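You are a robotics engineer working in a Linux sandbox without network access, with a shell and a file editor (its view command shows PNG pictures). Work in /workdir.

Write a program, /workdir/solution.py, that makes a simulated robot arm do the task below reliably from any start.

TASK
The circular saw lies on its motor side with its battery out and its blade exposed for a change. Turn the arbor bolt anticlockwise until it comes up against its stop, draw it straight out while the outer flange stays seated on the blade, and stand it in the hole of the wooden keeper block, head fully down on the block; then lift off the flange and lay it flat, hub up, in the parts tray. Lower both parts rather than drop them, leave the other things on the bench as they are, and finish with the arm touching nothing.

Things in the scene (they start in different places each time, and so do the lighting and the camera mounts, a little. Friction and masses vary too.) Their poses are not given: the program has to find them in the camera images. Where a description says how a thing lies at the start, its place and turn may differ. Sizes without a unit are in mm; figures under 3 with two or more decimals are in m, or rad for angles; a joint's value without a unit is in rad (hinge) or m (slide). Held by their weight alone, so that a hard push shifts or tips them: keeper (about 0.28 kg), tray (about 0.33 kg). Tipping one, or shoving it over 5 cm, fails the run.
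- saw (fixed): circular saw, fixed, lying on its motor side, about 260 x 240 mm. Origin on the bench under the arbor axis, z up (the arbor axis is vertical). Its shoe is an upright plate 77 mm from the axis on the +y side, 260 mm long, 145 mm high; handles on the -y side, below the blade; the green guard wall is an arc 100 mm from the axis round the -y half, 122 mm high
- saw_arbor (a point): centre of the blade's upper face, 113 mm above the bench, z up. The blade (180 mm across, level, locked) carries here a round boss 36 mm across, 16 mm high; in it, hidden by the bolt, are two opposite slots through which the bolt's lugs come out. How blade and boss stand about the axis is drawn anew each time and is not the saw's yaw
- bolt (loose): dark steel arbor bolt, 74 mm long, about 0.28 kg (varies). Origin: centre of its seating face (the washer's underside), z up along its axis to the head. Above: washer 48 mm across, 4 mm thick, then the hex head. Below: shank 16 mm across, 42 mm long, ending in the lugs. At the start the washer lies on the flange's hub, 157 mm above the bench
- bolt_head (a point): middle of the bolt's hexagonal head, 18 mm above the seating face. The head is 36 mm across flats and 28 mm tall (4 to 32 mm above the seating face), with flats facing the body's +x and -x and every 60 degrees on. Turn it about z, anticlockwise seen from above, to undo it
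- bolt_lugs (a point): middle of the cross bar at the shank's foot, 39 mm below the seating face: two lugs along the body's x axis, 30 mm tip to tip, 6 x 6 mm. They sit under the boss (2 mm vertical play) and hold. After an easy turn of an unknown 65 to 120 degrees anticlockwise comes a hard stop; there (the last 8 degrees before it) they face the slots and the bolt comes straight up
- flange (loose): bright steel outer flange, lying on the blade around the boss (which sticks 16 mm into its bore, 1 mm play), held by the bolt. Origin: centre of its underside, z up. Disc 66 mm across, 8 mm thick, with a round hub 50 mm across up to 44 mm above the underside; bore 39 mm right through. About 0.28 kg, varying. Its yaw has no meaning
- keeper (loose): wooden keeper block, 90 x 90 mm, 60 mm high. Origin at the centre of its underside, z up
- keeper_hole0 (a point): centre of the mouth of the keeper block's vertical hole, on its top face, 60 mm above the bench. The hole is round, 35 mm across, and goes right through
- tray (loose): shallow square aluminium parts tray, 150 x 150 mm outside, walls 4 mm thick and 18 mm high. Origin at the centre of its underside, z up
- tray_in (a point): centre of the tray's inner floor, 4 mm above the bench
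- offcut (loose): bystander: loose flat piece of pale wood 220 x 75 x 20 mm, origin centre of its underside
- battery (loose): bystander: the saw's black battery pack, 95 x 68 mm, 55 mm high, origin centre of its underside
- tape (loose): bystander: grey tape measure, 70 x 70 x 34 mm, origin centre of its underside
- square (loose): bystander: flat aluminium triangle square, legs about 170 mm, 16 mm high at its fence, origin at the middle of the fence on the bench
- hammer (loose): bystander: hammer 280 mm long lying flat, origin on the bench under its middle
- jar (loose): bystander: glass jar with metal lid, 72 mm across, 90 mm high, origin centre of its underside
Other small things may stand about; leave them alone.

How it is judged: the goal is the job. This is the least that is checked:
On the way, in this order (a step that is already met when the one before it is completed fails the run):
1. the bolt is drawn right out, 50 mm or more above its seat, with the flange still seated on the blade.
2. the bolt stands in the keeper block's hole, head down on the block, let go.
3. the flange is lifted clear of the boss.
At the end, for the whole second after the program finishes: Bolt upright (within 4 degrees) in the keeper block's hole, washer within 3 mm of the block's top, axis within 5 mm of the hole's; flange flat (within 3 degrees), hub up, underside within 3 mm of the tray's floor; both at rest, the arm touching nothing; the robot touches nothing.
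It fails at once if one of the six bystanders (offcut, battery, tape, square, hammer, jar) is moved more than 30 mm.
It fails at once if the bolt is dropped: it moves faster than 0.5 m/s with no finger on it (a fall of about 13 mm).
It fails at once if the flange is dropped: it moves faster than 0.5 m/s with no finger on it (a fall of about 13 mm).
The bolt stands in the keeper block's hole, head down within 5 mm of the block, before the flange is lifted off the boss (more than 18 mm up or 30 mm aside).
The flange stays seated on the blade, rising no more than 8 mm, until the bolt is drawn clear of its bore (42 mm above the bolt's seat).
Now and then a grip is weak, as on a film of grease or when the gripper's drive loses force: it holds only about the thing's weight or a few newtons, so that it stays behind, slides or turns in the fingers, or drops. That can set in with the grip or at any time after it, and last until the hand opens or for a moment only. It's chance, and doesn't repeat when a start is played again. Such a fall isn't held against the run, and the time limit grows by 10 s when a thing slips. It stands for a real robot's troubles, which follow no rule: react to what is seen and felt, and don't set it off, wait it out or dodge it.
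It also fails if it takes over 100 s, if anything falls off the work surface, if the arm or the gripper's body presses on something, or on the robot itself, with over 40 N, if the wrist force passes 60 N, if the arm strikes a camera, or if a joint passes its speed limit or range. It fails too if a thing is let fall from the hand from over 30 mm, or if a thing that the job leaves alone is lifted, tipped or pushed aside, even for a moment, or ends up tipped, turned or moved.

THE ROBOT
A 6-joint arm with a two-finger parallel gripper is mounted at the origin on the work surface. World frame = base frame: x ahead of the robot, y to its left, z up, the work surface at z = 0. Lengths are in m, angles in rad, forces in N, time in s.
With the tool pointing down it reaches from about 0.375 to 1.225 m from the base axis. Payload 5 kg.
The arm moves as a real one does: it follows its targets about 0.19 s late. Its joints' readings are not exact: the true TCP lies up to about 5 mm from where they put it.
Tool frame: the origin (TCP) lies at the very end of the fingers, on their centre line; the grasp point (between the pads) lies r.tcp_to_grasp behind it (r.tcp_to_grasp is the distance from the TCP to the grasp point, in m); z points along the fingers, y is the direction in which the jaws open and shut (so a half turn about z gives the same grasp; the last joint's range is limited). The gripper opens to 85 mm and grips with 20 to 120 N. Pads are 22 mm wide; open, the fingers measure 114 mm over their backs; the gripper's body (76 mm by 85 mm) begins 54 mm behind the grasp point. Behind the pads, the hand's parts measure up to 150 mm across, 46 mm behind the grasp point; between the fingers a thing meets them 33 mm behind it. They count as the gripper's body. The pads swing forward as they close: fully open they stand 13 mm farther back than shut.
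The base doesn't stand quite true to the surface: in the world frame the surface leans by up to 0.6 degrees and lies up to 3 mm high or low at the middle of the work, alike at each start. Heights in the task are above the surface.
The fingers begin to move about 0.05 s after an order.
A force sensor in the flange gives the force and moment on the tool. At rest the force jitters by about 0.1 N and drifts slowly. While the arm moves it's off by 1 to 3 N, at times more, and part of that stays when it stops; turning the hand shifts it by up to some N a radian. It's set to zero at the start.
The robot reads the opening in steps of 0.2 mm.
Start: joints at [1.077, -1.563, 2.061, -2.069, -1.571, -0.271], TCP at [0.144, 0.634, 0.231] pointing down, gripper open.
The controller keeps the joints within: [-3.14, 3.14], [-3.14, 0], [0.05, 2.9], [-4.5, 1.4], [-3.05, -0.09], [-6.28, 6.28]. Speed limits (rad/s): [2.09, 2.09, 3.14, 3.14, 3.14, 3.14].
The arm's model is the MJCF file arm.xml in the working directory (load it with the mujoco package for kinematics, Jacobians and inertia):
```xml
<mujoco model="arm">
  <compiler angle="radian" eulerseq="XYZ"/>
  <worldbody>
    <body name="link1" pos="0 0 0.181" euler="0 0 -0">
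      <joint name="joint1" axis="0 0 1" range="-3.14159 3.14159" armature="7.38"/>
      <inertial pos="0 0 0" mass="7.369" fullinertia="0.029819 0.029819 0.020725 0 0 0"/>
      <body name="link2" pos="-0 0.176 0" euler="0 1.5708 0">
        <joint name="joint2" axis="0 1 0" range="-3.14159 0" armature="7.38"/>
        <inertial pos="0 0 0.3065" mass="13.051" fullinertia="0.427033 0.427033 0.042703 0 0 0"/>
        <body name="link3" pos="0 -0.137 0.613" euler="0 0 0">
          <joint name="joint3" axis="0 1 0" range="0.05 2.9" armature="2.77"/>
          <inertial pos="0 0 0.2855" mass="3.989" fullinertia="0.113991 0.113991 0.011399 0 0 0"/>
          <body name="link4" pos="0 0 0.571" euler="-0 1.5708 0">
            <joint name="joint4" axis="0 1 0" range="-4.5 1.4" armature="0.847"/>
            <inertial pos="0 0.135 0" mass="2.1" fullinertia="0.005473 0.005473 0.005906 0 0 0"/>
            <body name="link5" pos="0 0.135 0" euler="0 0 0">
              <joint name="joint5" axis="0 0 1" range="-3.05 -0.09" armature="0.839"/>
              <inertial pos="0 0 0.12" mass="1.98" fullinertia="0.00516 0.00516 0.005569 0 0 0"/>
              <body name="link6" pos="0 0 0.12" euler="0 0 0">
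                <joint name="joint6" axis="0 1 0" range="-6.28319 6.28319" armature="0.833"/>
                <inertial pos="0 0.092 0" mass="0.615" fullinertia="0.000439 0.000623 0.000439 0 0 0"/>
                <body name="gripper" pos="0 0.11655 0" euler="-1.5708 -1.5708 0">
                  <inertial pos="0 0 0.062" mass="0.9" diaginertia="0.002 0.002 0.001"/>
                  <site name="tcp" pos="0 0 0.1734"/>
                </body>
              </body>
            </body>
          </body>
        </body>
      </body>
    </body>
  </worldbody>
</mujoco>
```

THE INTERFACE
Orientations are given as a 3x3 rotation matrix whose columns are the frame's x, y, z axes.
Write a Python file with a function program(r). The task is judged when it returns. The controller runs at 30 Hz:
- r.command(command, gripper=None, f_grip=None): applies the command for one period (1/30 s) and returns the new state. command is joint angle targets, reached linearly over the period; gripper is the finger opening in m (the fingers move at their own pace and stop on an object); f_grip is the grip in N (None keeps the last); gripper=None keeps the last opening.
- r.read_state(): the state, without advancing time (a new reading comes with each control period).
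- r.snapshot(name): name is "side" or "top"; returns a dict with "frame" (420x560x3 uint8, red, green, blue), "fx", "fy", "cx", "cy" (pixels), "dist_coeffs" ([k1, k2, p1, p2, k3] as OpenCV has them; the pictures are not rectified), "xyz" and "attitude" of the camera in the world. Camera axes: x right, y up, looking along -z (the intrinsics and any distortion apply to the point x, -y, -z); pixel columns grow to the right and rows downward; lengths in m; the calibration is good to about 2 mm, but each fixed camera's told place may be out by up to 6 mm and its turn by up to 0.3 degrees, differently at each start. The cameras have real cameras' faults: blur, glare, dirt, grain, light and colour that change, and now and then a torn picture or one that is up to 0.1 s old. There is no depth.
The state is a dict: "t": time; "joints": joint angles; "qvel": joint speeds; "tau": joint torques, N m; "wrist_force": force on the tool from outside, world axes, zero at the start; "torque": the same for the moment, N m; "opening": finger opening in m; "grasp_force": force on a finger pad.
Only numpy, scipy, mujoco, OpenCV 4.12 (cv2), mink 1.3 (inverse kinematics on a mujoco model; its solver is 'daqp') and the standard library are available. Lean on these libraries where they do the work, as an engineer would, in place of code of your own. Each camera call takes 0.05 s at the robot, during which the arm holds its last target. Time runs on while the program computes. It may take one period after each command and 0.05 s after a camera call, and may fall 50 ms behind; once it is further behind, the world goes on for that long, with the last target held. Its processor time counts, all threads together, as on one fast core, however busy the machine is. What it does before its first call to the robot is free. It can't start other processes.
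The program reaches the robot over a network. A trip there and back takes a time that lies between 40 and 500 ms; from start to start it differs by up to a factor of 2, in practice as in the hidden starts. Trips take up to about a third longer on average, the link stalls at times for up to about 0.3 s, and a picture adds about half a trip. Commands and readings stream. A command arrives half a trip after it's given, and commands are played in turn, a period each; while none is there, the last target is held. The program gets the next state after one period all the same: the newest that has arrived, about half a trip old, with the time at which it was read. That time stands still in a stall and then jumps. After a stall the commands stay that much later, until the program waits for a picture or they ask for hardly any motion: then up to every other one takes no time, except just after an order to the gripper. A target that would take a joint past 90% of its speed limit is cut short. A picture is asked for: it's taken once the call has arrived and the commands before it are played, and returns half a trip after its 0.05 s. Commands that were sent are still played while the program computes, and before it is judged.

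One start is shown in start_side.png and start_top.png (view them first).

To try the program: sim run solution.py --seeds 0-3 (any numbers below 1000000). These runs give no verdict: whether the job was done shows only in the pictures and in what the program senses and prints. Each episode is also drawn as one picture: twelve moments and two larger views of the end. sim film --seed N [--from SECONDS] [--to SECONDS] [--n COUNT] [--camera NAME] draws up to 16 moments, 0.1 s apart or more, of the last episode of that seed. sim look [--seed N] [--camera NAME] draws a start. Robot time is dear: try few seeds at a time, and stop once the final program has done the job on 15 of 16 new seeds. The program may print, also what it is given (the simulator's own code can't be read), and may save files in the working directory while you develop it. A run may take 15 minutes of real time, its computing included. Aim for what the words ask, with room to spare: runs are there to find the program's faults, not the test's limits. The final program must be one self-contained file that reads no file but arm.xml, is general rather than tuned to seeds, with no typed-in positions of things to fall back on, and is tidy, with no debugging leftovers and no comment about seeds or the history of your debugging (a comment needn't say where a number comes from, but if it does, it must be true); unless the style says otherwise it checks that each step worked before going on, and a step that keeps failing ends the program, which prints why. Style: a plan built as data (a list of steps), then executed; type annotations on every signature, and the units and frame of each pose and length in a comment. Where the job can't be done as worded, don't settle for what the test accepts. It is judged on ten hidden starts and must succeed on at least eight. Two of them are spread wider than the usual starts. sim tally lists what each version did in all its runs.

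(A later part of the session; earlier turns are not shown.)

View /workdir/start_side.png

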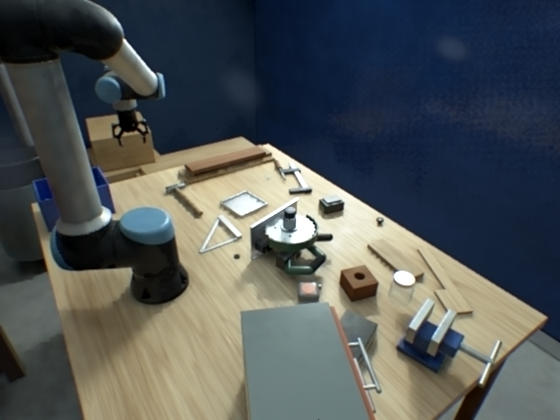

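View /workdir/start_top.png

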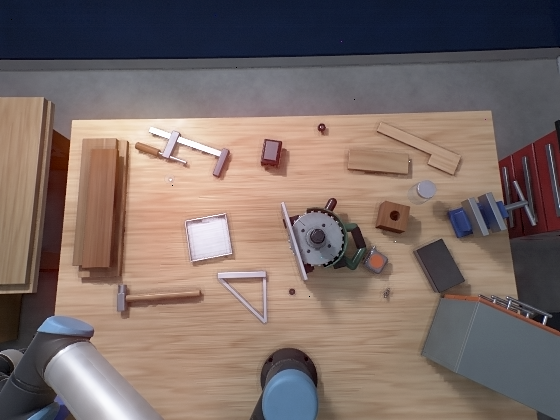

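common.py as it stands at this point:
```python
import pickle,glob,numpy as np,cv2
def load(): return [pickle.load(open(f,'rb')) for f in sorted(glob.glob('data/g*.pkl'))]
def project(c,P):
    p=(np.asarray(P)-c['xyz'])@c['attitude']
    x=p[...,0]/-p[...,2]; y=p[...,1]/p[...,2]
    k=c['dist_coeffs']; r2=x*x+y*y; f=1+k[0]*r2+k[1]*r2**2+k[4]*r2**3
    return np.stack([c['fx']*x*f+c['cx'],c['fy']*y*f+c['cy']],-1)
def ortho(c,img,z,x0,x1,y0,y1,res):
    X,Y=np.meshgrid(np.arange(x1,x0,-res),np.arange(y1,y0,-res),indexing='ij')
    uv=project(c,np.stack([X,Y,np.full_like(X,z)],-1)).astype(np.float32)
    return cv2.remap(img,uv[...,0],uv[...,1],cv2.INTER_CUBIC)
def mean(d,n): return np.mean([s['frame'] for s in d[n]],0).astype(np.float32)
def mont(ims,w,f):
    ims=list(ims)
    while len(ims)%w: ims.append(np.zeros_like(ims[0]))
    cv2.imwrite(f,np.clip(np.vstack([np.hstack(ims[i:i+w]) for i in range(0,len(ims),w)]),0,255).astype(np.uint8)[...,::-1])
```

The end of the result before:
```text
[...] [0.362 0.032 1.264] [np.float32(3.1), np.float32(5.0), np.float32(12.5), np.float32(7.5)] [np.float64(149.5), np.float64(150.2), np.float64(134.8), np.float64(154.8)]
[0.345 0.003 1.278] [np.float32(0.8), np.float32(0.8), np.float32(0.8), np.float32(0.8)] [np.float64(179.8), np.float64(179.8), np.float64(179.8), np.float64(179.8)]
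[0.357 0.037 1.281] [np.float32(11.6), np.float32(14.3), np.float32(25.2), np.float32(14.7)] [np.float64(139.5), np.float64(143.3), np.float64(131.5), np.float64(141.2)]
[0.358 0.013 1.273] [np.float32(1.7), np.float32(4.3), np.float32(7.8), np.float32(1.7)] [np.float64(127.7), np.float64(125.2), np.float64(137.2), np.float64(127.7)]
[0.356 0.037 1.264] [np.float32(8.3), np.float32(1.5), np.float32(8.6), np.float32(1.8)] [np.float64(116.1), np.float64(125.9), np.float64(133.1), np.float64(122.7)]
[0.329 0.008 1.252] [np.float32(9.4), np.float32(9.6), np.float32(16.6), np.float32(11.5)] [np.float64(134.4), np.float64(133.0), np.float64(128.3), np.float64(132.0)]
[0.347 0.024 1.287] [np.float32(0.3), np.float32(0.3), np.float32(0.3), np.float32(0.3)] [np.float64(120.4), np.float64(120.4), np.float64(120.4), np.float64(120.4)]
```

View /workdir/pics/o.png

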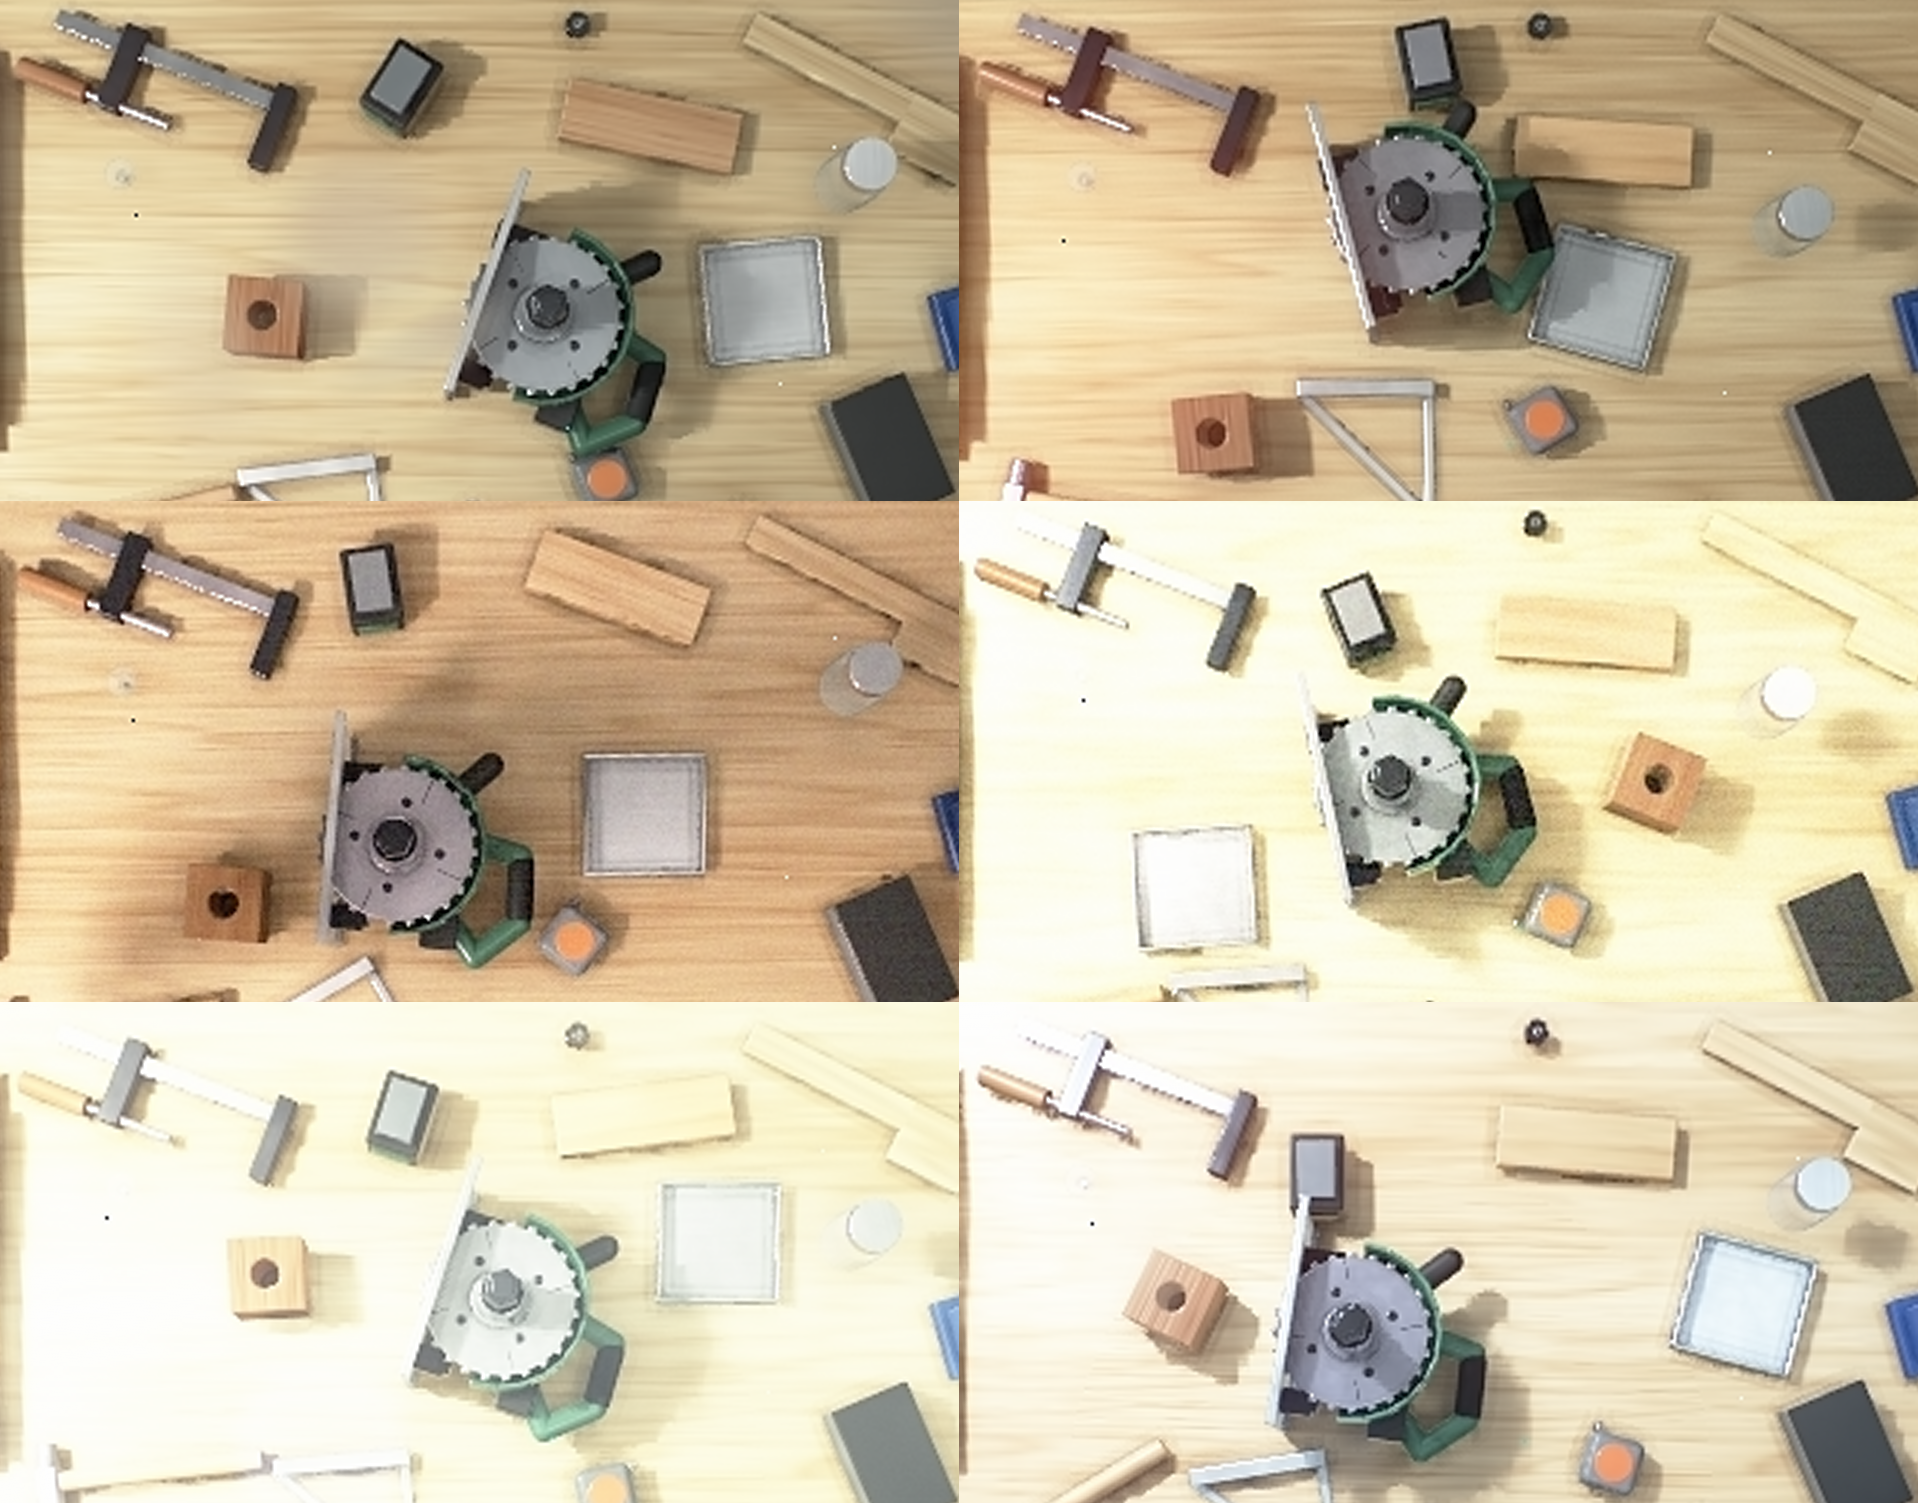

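```bash
cd /workdir; cat > t1.py <<'E'
from common import *
D=load()
ims=[]
for d in D:
    c=d['top'][0]; im=np.median([s['frame'] for s in d['top']],0).astype(np.float32)
    res=.003
    o=ortho(c,im,.122,.2,1.1,-.7,.7,res)
    g=np.clip((o[...,1]-o[...,0])/(o.sum(-1)/3+20),0,.3)*(o[...,1]>o[...,2])
    k=np.hypot(*np.mgrid[-45:46,-45:46])*res
    K=np.exp(-((k-.102)/.004)**2); K/=K.sum()
    K2=np.exp(-((k-.08)/.006)**2); K-=K2/K2.sum()
    s=cv2.filter2D(g.astype(np.float32),-1,K)
    i,j=np.unravel_index(s.argmax(),s.shape)
    x,y=1.1-i*res,.7-j*res
    print(round(x,3),round(y,3),s.max())
    ims.append(ortho(c,im,.113,x-.115,x+.1149,y-.115,y+.1149,.00075))
mont(ims,6,'pics/o.png')
E
python t1.py
```

View /workdir/pics/o.png

```text
0.515 -0.086 0.09229666
0.488 -0.074 0.03798876
0.644 0.019 0.069690965
0.494 0.082 0.0734108
0.626 0.022 0.08119385
0.638 -0.044 0.063850895
0.611 0.007 0.072105296
0.479 0.079 0.05072188
0.467 0.067 0.06923278
0.545 0.043 0.07872267
0.536 -0.038 0.04689451
0.65 0.061 0.06633051
0.584 0.145 0.044642214
0.575 0.07 0.06107246
0.626 -0.062 0.06821202
0.533 -0.032 0.05479554
0.635 0.01 0.080008514
0.557 -0.119 0.09627625
0.641 0.13 0.08232184
0.545 -0.101 0.098012306
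0.566 0.043 0.046222504
0.659 -0.098 0.07245412
0.569 -0.056 0.08251991
0.407 -0.104 0.017061869
```

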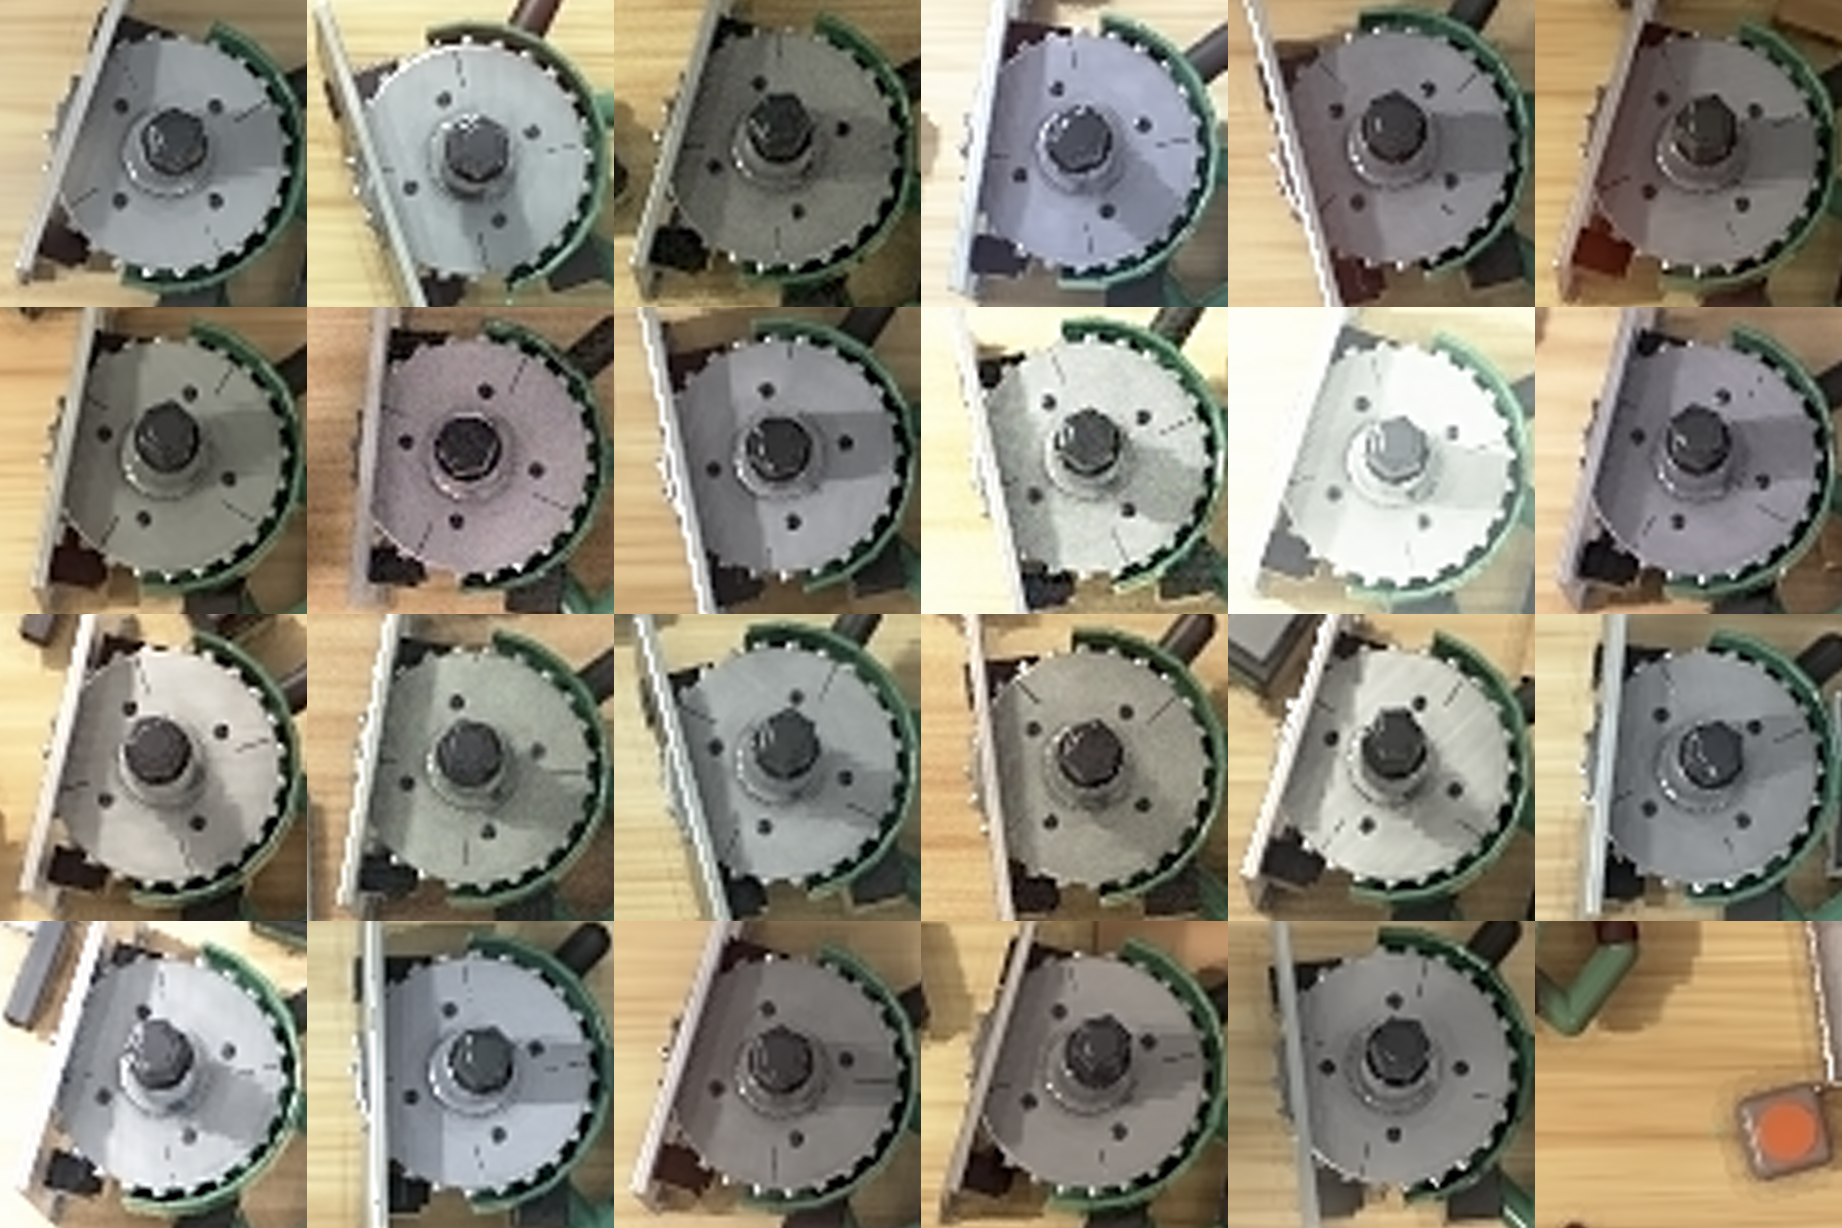

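```bash
cd /workdir; cat > vis.py <<'E'
from __future__ import annotations
from dataclasses import dataclass
from typing import Any, Callable
import cv2
import numpy as np
from scipy import ndimage
Array = np.ndarray
class StepFailed(Exception): pass
BLADE_Z=.113; HEAD_TOP_Z=.189; KEEPER_Z=.06; TRAY_RIM_Z=.018
#BEGIN
@dataclass
class View:
    """A picture (float RGB, 0..255) with the calibration of the camera that took it."""

    image: Array
    camera: dict[str, Any]

    def pixels(self, points: Array) -> Array:
        """Pixel (column, row) of world points (..., 3), m."""
        cam = self.camera
        local = (points - cam["xyz"]) @ cam["attitude"]
        x, y = -local[..., 0] / local[..., 2], local[..., 1] / local[..., 2]
        k1, k2, p1, p2, k3 = cam["dist_coeffs"]
        r2 = x * x + y * y
        radial = 1 + r2 * (k1 + r2 * (k2 + r2 * k3))
        u = x * radial + 2 * p1 * x * y + p2 * (r2 + 2 * x * x)
        v = y * radial + 2 * p2 * x * y + p1 * (r2 + 2 * y * y)
        return np.stack([cam["fx"] * u + cam["cx"], cam["fy"] * v + cam["cy"]], -1)

    def sample(self, layer: Array, xy: Array, z: float) -> Array:
        """Values of an image layer at the world points xy (..., 2) at height z, m."""
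        points = np.concatenate([xy, np.full(xy.shape[:-1] + (1,), z)], -1)
        uv = self.pixels(points).astype(np.float32).reshape(xy.shape[0], -1, 2)
        values = cv2.remap(layer, uv, None, cv2.INTER_CUBIC, borderMode=cv2.BORDER_REPLICATE)
        return values.reshape(xy.shape[:-1] + layer.shape[2:])

    def log_grey(self) -> Array:
        """Log brightness, in which a contrast does not depend on the lighting."""
        return np.log(self.image.mean(-1) + 15)


def unit(angle: Array | float) -> Array:
    """Unit vectors (..., 2) in the world xy plane at the given angles, rad."""
    return np.stack([np.cos(angle), np.sin(angle)], -1)


def grid(half: float, step: float) -> Array:
    """Square grid (n, n, 2) of xy offsets within +-half, m."""
    ticks = np.arange(-round(half / step), round(half / step) + 1) * step
    return np.stack(np.meshgrid(ticks, ticks, indexing="ij"), -1)


def polygon(sides: int, apothem: float, yaw: float, count: int) -> tuple[Array, Array]:
    """Points (m, about the centre) and outward normals, (sides, count, 2), of a regular polygon."""
    angles = yaw + np.arange(sides) * 2 * np.pi / sides
    along = np.linspace(-0.8, 0.8, count) * apothem * np.tan(np.pi / sides)
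    normals = np.repeat(unit(angles)[:, None], count, 1)
    return normals * apothem + along[None, :, None] * unit(angles + np.pi / 2)[:, None], normals


def edge_step(view: View, layer: Array, centres: Array, outline: tuple[Array, Array],
              z: float, gap: float) -> Array:
    """Outside minus inside value, gap (m) either side of an outline put at each centre (n, 2)."""
    points, normals = outline
    at = centres[:, None, None] + points
    return view.sample(layer, at + gap * normals, z) - view.sample(layer, at - gap * normals, z)


def best_pose(score: Callable[[Array, float], Array], centre: Array, half: float, step: float,
              yaws: Array) -> tuple[float, Array, float]:
    """Highest score(centres, yaw) within +-half (m) of centre: (score, world xy in m, yaw in rad)."""
    centres = centre + grid(half, step).reshape(-1, 2)
    table = np.array([score(centres, yaw) for yaw in yaws])
    i, j = np.unravel_index(table.argmax(), table.shape)
    return float(table[i, j]), centres[j], float(yaws[i])


def search_area(step: float) -> tuple[Array, Array]:
    """World xy grid (m) in front of the robot, and the mask of what the arm can work on."""
    xy = np.stack(np.meshgrid(np.arange(0.1, 1.1, step), np.arange(-0.8, 0.8, step), indexing="ij"), -1)
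    reach = np.linalg.norm(xy, axis=-1)
    return xy, (reach > 0.36) & (reach < 1.0)


def peaks(score: Array, xy: Array, count: int) -> list[Array]:
    """World xy (m) of the strongest local maxima of a score map."""
    i, j = np.nonzero((score == ndimage.maximum_filter(score, 11)) & (score > 0))
    return [xy[i[k], j[k]] for k in np.argsort(-score[i, j])[:count]]


def dark_spots(view: View, z: float, radius: float, count: int) -> list[Array]:
    """World xy (m) of round spots of the given radius at height z that are darker than all round them."""
    step = 0.003
    xy, workable = search_area(step)
    plan = view.sample(view.log_grey(), xy, z)
    inside = cv2.GaussianBlur(plan, None, 0.45 * radius / step)
    smooth = cv2.GaussianBlur(plan, None, 1.2)
    shifts = np.rint(unit(np.arange(12) * np.pi / 6) * (radius + 0.011) / step).astype(int)
    around = np.sort([np.roll(smooth, tuple(shift), (0, 1)) for shift in shifts], 0)
    return peaks((around[:4].mean(0) - inside) * workable, xy, count)


def find_arbor(view: View) -> tuple[Array, float]:
    """Arbor axis (world xy, m) and the direction of one flat of the bolt's head (rad)."""
    grey = view.log_grey()
    dots = cv2.morphologyEx(grey, cv2.MORPH_BLACKHAT, cv2.getStructuringElement(cv2.MORPH_ELLIPSE, (7, 7)))
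    dots = cv2.GaussianBlur(dots, None, 0.7)

    def blade_holes(centres: Array, yaw: float) -> Array:
        holes = centres[:, None] + BLADE_HOLE_RADIUS * unit(yaw + np.arange(4) * np.pi / 2)
        return np.sqrt(view.sample(dots, holes, BLADE_Z).clip(0)).mean(1)

    def head(centres: Array, yaw: float) -> Array:
        steps = edge_step(view, grey, centres, polygon(6, HEAD_FLATS / 2, yaw, 5), HEAD_TOP_Z, 0.002)
        away = polygon(6, 1.0, yaw, 1)[1][:, 0] @ outward
        return (np.tanh(steps / 0.5).mean(2) * (0.6 + 0.6 * away).clip(0)).mean(1)

    def blade_likeness(centre: Array) -> float:
        spokes = unit(np.arange(36) * np.pi / 18)[:, None]
        blade = view.sample(grey, centre + spokes * np.array([0.038, 0.062, 0.068])[:, None], BLADE_Z)
        guard = view.sample(grey, centre + spokes * np.array([0.092, 0.096, 0.1])[:, None], BLADE_Z + 0.005)
        rim = np.tanh((np.median(blade) - guard.mean(1)) / 0.25)
        arc = ndimage.uniform_filter1d(rim, 20, mode="wrap").max()
        even = np.mean(np.abs(blade - np.median(blade)) < 0.3)
        return float(max(arc, 0) * even)

    quarter = np.radians(np.arange(0, 90, 3))
    fits = [best_pose(blade_holes, spot, 0.006, 0.0015, quarter) for spot in dark_spots(view, HEAD_TOP_Z - 0.008, 0.021, 20)]
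    scores = [min(fit[0], 0.4) * blade_likeness(fit[1]) for fit in fits]
    DBG['saw']=np.sort(scores)[::-1][:2].round(2)
    if not scores or max(scores) < 0.08:
        raise StepFailed("the saw's blade is not to be seen")
    _, axis, yaw = fits[int(np.argmax(scores))]
    _, axis, _ = best_pose(blade_holes, axis, 0.002, 0.00025, yaw + np.radians(np.arange(-3, 3.1, 0.5)))
    outward = axis - view.camera["xyz"][:2]
    outward /= np.linalg.norm(outward)
    _, hc, flat = best_pose(head, axis, 0.001, 0.0005, np.radians(np.arange(0, 60, 1.5)))
    DBG['hc']=((hc-axis)*1e3).round(1)
    return axis, flat


def find_keeper(view: View, arbor: Array) -> Array:
    """Centre of the keeper's hole (world xy, m); arbor is the saw's axis (world xy, m)."""
    red, blue = np.log(view.image[..., 0] + 15), np.log(view.image[..., 2] + 15)
    grey = view.log_grey()
    circle = polygon(32, KEEPER_HOLE / 2, 0.0, 1)
    circle = (circle[1] * KEEPER_HOLE / 2, circle[1])

    def block(centres: Array, yaw: float) -> Array:
        steps = edge_step(view, blue, centres, polygon(4, KEEPER_SIDE / 2, yaw, 9), KEEPER_Z, 0.005)
        return np.tanh(steps / 0.2).mean((1, 2))

    def mouth(centres: Array, yaw: float) -> Array:
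        steps = edge_step(view, grey, centres, circle, KEEPER_Z, 0.002)
        return np.sign(steps[..., 0]).__mul__(np.sqrt(np.abs(steps[..., 0]))).mean(1)

    scores, holes = [], []
    for spot in dark_spots(view, KEEPER_Z, KEEPER_HOLE / 2, 25):
        if np.linalg.norm(spot - arbor) < 0.12:
            continue
        roundness, hole, _ = best_pose(mouth, spot, 0.006, 0.001, np.zeros(1))
        squareness, _, _ = best_pose(block, hole, 0.002, 0.002, np.radians(np.arange(0, 90, 5)))
        face = hole + 0.033 * circle[1]
        warm = np.median(view.sample(red - blue, face, KEEPER_Z)) > 0.04
        scores.append(min(roundness, 0.5) * max(squareness, 0) * warm)
        holes.append(hole)
    DBG['keep']=np.sort(scores)[::-1][:2].round(2)
    if not scores or max(scores) < 0.1:
        raise StepFailed("the keeper block is not to be seen")
    return best_pose(mouth, holes[int(np.argmax(scores))], 0.0015, 0.00025, np.zeros(1))[1]


def find_tray(view: View, arbor: Array) -> Array:
    """Centre of the tray (world xy, m); arbor is the saw's axis (world xy, m)."""
    step = 0.003
    xy, workable = search_area(step)
    plan = view.sample(np.log(view.image + 15), xy, TRAY_RIM_Z - 0.004)
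    gx, gy = (cv2.Sobel(plan, cv2.CV_32F, *order, scale=1 / 8) for order in ((0, 1), (1, 0)))
    tensor = [cv2.GaussianBlur(t.sum(-1), None, 1.0) for t in (gx * gx - gy * gy, 2 * gx * gy, gx * gx + gy * gy)]
    cos2, sin2 = (t / (tensor[2] + 0.035 ** 2) for t in tensor[:2])
    offsets = grid(0.11, step)
    sides = np.zeros(plan.shape[:2], np.float32)
    for yaw in np.radians(np.arange(0, 90, 4)):
        found = []
        for angle in (yaw, yaw + np.pi / 2):
            across, along = offsets @ unit(angle), offsets @ unit(angle + np.pi / 2)
            line = ((np.abs(across) < step) & (np.abs(along) < 0.065)).astype(np.float32)
            facing = (cos2 * np.cos(2 * angle) + sin2 * np.sin(2 * angle)).clip(0) ** 2
            response = cv2.filter2D(facing.astype(np.float32), -1, line / line.sum())
            shift = np.rint(unit(angle) * (TRAY_SIDE / 2 - 0.002) / step).astype(int)
            found += [np.roll(response, tuple(sign * shift), (0, 1)) for sign in (1, -1)]
        sides = np.maximum(sides, np.prod(np.array(found) + 0.08, 0) ** 0.25)
    warmth = cv2.GaussianBlur(plan[..., 0] - plan[..., 2], None, 1.5)
    light = plan.mean(-1)
    bench_warmth, bench_light = np.median(warmth[workable]), np.median(light[workable])
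    metal = (warmth < 0.6 * bench_warmth + 0.03) & (light > bench_light - 0.8)
    floor = cv2.blur(metal.astype(np.float32), (31, 31))
    score = sides * (0.3 + 0.7 * floor) * workable * (np.linalg.norm(xy - arbor, axis=-1) > 0.13)
    pk=peaks(score,xy,30); v=lambda p:float(score[int(round((p[0]-.1)/step)),int(round((p[1]+.8)/step))])
    DBG['tray']=np.round([v(pk[0])]+[v(p) for p in pk if np.linalg.norm(p-pk[0])>.04][:1],2)
    if score.max() < 0.3:
        raise StepFailed("the tray is not to be seen")
    return peaks(score, xy, 1)[0]
#END
DBG={}
BLADE_HOLE_RADIUS=.05;HEAD_FLATS=.036;KEEPER_HOLE=.035;KEEPER_SIDE=.09;TRAY_SIDE=.15
E
cat > t2.py <<'E'
from common import *
import time,sys,vis
from vis import *
D=load()
A=[];B=[];C=[]
def crop(c,im,z,p,h,n=300): 
    res=2*h/n
    o=ortho(c,im,z,p[0]-h,p[0]+h,p[1]-h,p[1]+h,res)[:n,:n].clip(0,255).astype(np.uint8).copy()
    return o,lambda q:(int((p[1]+h-q[1])/res*16),int((p[0]+h-q[0])/res*16))
for k,d in enumerate(D):
    c=d['top'][0]; im=np.median([s['frame'] for s in d['top']],0).astype(np.float32)
    v=View(im,c); t=time.process_time()
    try:
        a,f=find_arbor(v); kp=find_keeper(v,a); tr=find_tray(v,a)
    except StepFailed as e: print(k,e,DBG); continue
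    print(k,a.round(4),round(np.degrees(f)),kp.round(4),tr.round(3),*DBG.values(),round(time.process_time()-t,2))
    o,m=crop(c,im,.189,a,.04)
    for i in range(6): cv2.circle(o,m(a+.0208*unit(f+np.pi/6+i*np.pi/3)),40,(255,0,0),-1,16,4)
    A.append(o)
    o,m=crop(c,im,.06,kp,.065)
    for i in range(12): cv2.circle(o,m(kp+.0175*unit(i*np.pi/6)),24,(0,255,0),-1,16,4)
    B.append(o)
    o,m=crop(c,im,.014,tr,.12); cv2.circle(o,m(tr),48,(255,0,0),-1,16,4); C.append(o)
mont(A[-24:],6,'pics/a.png');mont(B[-24:],6,'pics/b.png');mont(C[-24:],6,'pics/c.png')
E
python t2.py
```

View /workdir/pics/a.png

View /workdir/pics/b.png

View /workdir/pics/c.png

```text
0 [ 0.5153 -0.0972] 34 [ 0.588  -0.7985] [ 0.544 -0.38 ] [0.38 0.15] [1. 0.] [0.22 0.2 ] [0.83 0.54] 0.6
1 [ 0.4628 -0.0895] 4 [ 0.6215 -0.321 ] [0.532 0.385] [0.28 0.19] [0.5 0. ] [0.17 0.14] [0.82 0.55] 0.57
2 [0.648  0.0108] 57 [ 0.4835 -0.3822] [0.478 0.337] [0.35 0.2 ] [1. 0.] [0.26 0.19] [0.9 0.5] 0.56
3 [0.495  0.0765] 34 [ 0.4593 -0.0657] [ 0.544 -0.413] [0.35 0.17] [1. 1.] [0.19 0.15] [0.83 0.56] 0.57
4 [0.632  0.0125] 30 [ 0.6558 -0.1325] [ 0.541 -0.233] [0.35 0.21] [ 0. -1.] [0.23 0.19] [0.75 0.53] 0.57
5 [ 0.639 -0.054] 24 [ 0.4965 -0.3452] [0.511 0.427] [0.3  0.16] [ 0. -1.] [0.18 0.16] [0.63 0.54] 0.57
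6 [ 0.614  -0.0037] 58 [ 0.588 -0.801] [ 0.535 -0.332] [0.31 0.18] [-0.5  1. ] [0.23 0.16] [0.82 0.53] 0.57
7 [0.4825 0.0705] 58 [0.417  0.2823] [ 0.529 -0.233] [0.38 0.23] [ 1. -1.] [0.15 0.15] [0.87 0.5 ] 0.57
8 [0.47  0.058] 46 [ 0.5705 -0.3292] [0.469 0.301] [0.37 0.23] [ 1. -1.] [0.33 0.22] [0.8  0.49] 0.55
9 [0.5475 0.0318] 53 [ 0.5225 -0.1237] [0.442 0.28 ] [0.36 0.2 ] [ 1. -1.] [0.25 0.19] [0.77 0.47] 0.56
10 [ 0.534  -0.0467] 22 [ 0.604  -0.1742] [ 0.619 -0.326] [0.35 0.18] [ 0. -1.] [0.11 0.1 ] [0.61 0.42] 0.58
11 [0.651  0.0513] 44 [ 0.6008 -0.0865] [ 0.424 -0.224] [0.35 0.21] [ 0.5 -1. ] [0.2  0.14] [0.67 0.53] 0.57
12 [0.585 0.135] 9 [0.4993 0.005 ] [ 0.616 -0.293] [0.32 0.18] [1. 1.] [0.21 0.18] [0.87 0.52] 0.57
13 [0.573  0.0608] 54 [ 0.5105 -0.3172] [0.496 0.271] [0.35 0.21] [ 1. -1.] [0.19 0.16] [0.97 0.55] 0.57
14 [ 0.627  -0.0717] 34 [ 0.6123 -0.228 ] [0.439 0.307] [0.34 0.21] [ 1. -1.] [0.19 0.15] [0.92 0.55] 0.57
15 [ 0.531  -0.0422] 16 [ 0.4925 -0.196 ] [ 0.436 -0.32 ] [0.36 0.18] [ 1. -1.] [0.27 0.16] [0.94 0.51] 0.57
16 [0.636  0.0013] 0 [ 0.578  -0.1342] [ 0.376 -0.251] [0.3  0.19] [1. 1.] [0.21 0.17] [0.67 0.51] 0.58
17 [ 0.557 -0.129] 18 [ 0.655  -0.2362] [ 0.559 -0.326] [0.34 0.18] [ 0.5 -0.5] [0.2  0.16] [0.73 0.51] 0.6
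18 [0.6218 0.1058] 10 [ 0.5865 -0.0152] [ 0.532 -0.272] [0.26 0.16] [-1.   0.5] [0.13 0.12] [0.73 0.48] 0.62
19 [ 0.5463 -0.1107] 14 [ 0.5313 -0.257 ] [0.529 0.205] [0.34 0.2 ] [ 1. -1.] [0.23 0.18] [0.72 0.55] 0.62
20 [0.5663 0.0318] 48 [ 0.588  -0.7932] [ 0.547 -0.275] [0.36 0.17] [ 1. -1.] [0.28 0.18] [0.88 0.49] 0.64
21 [ 0.66   -0.1087] 22 [ 0.4043 -0.3492] [0.535 0.196] [0.31 0.19] [ 1. -1.] [0.43 0.18] [0.76 0.51] 0.62
22 [ 0.5745 -0.0655] 48 [ 0.3875 -0.3255] [0.391 0.361] [0.34 0.24] [0.5 0.5] [0.2  0.16] [0.92 0.51] 0.63
23 [0.5548 0.102 ] 48 [ 0.5698 -0.0427] [ 0.493 -0.296] [0.35 0.19] [ 1. -1.] [0.23 0.14] [0.77 0.5 ] 0.63
```

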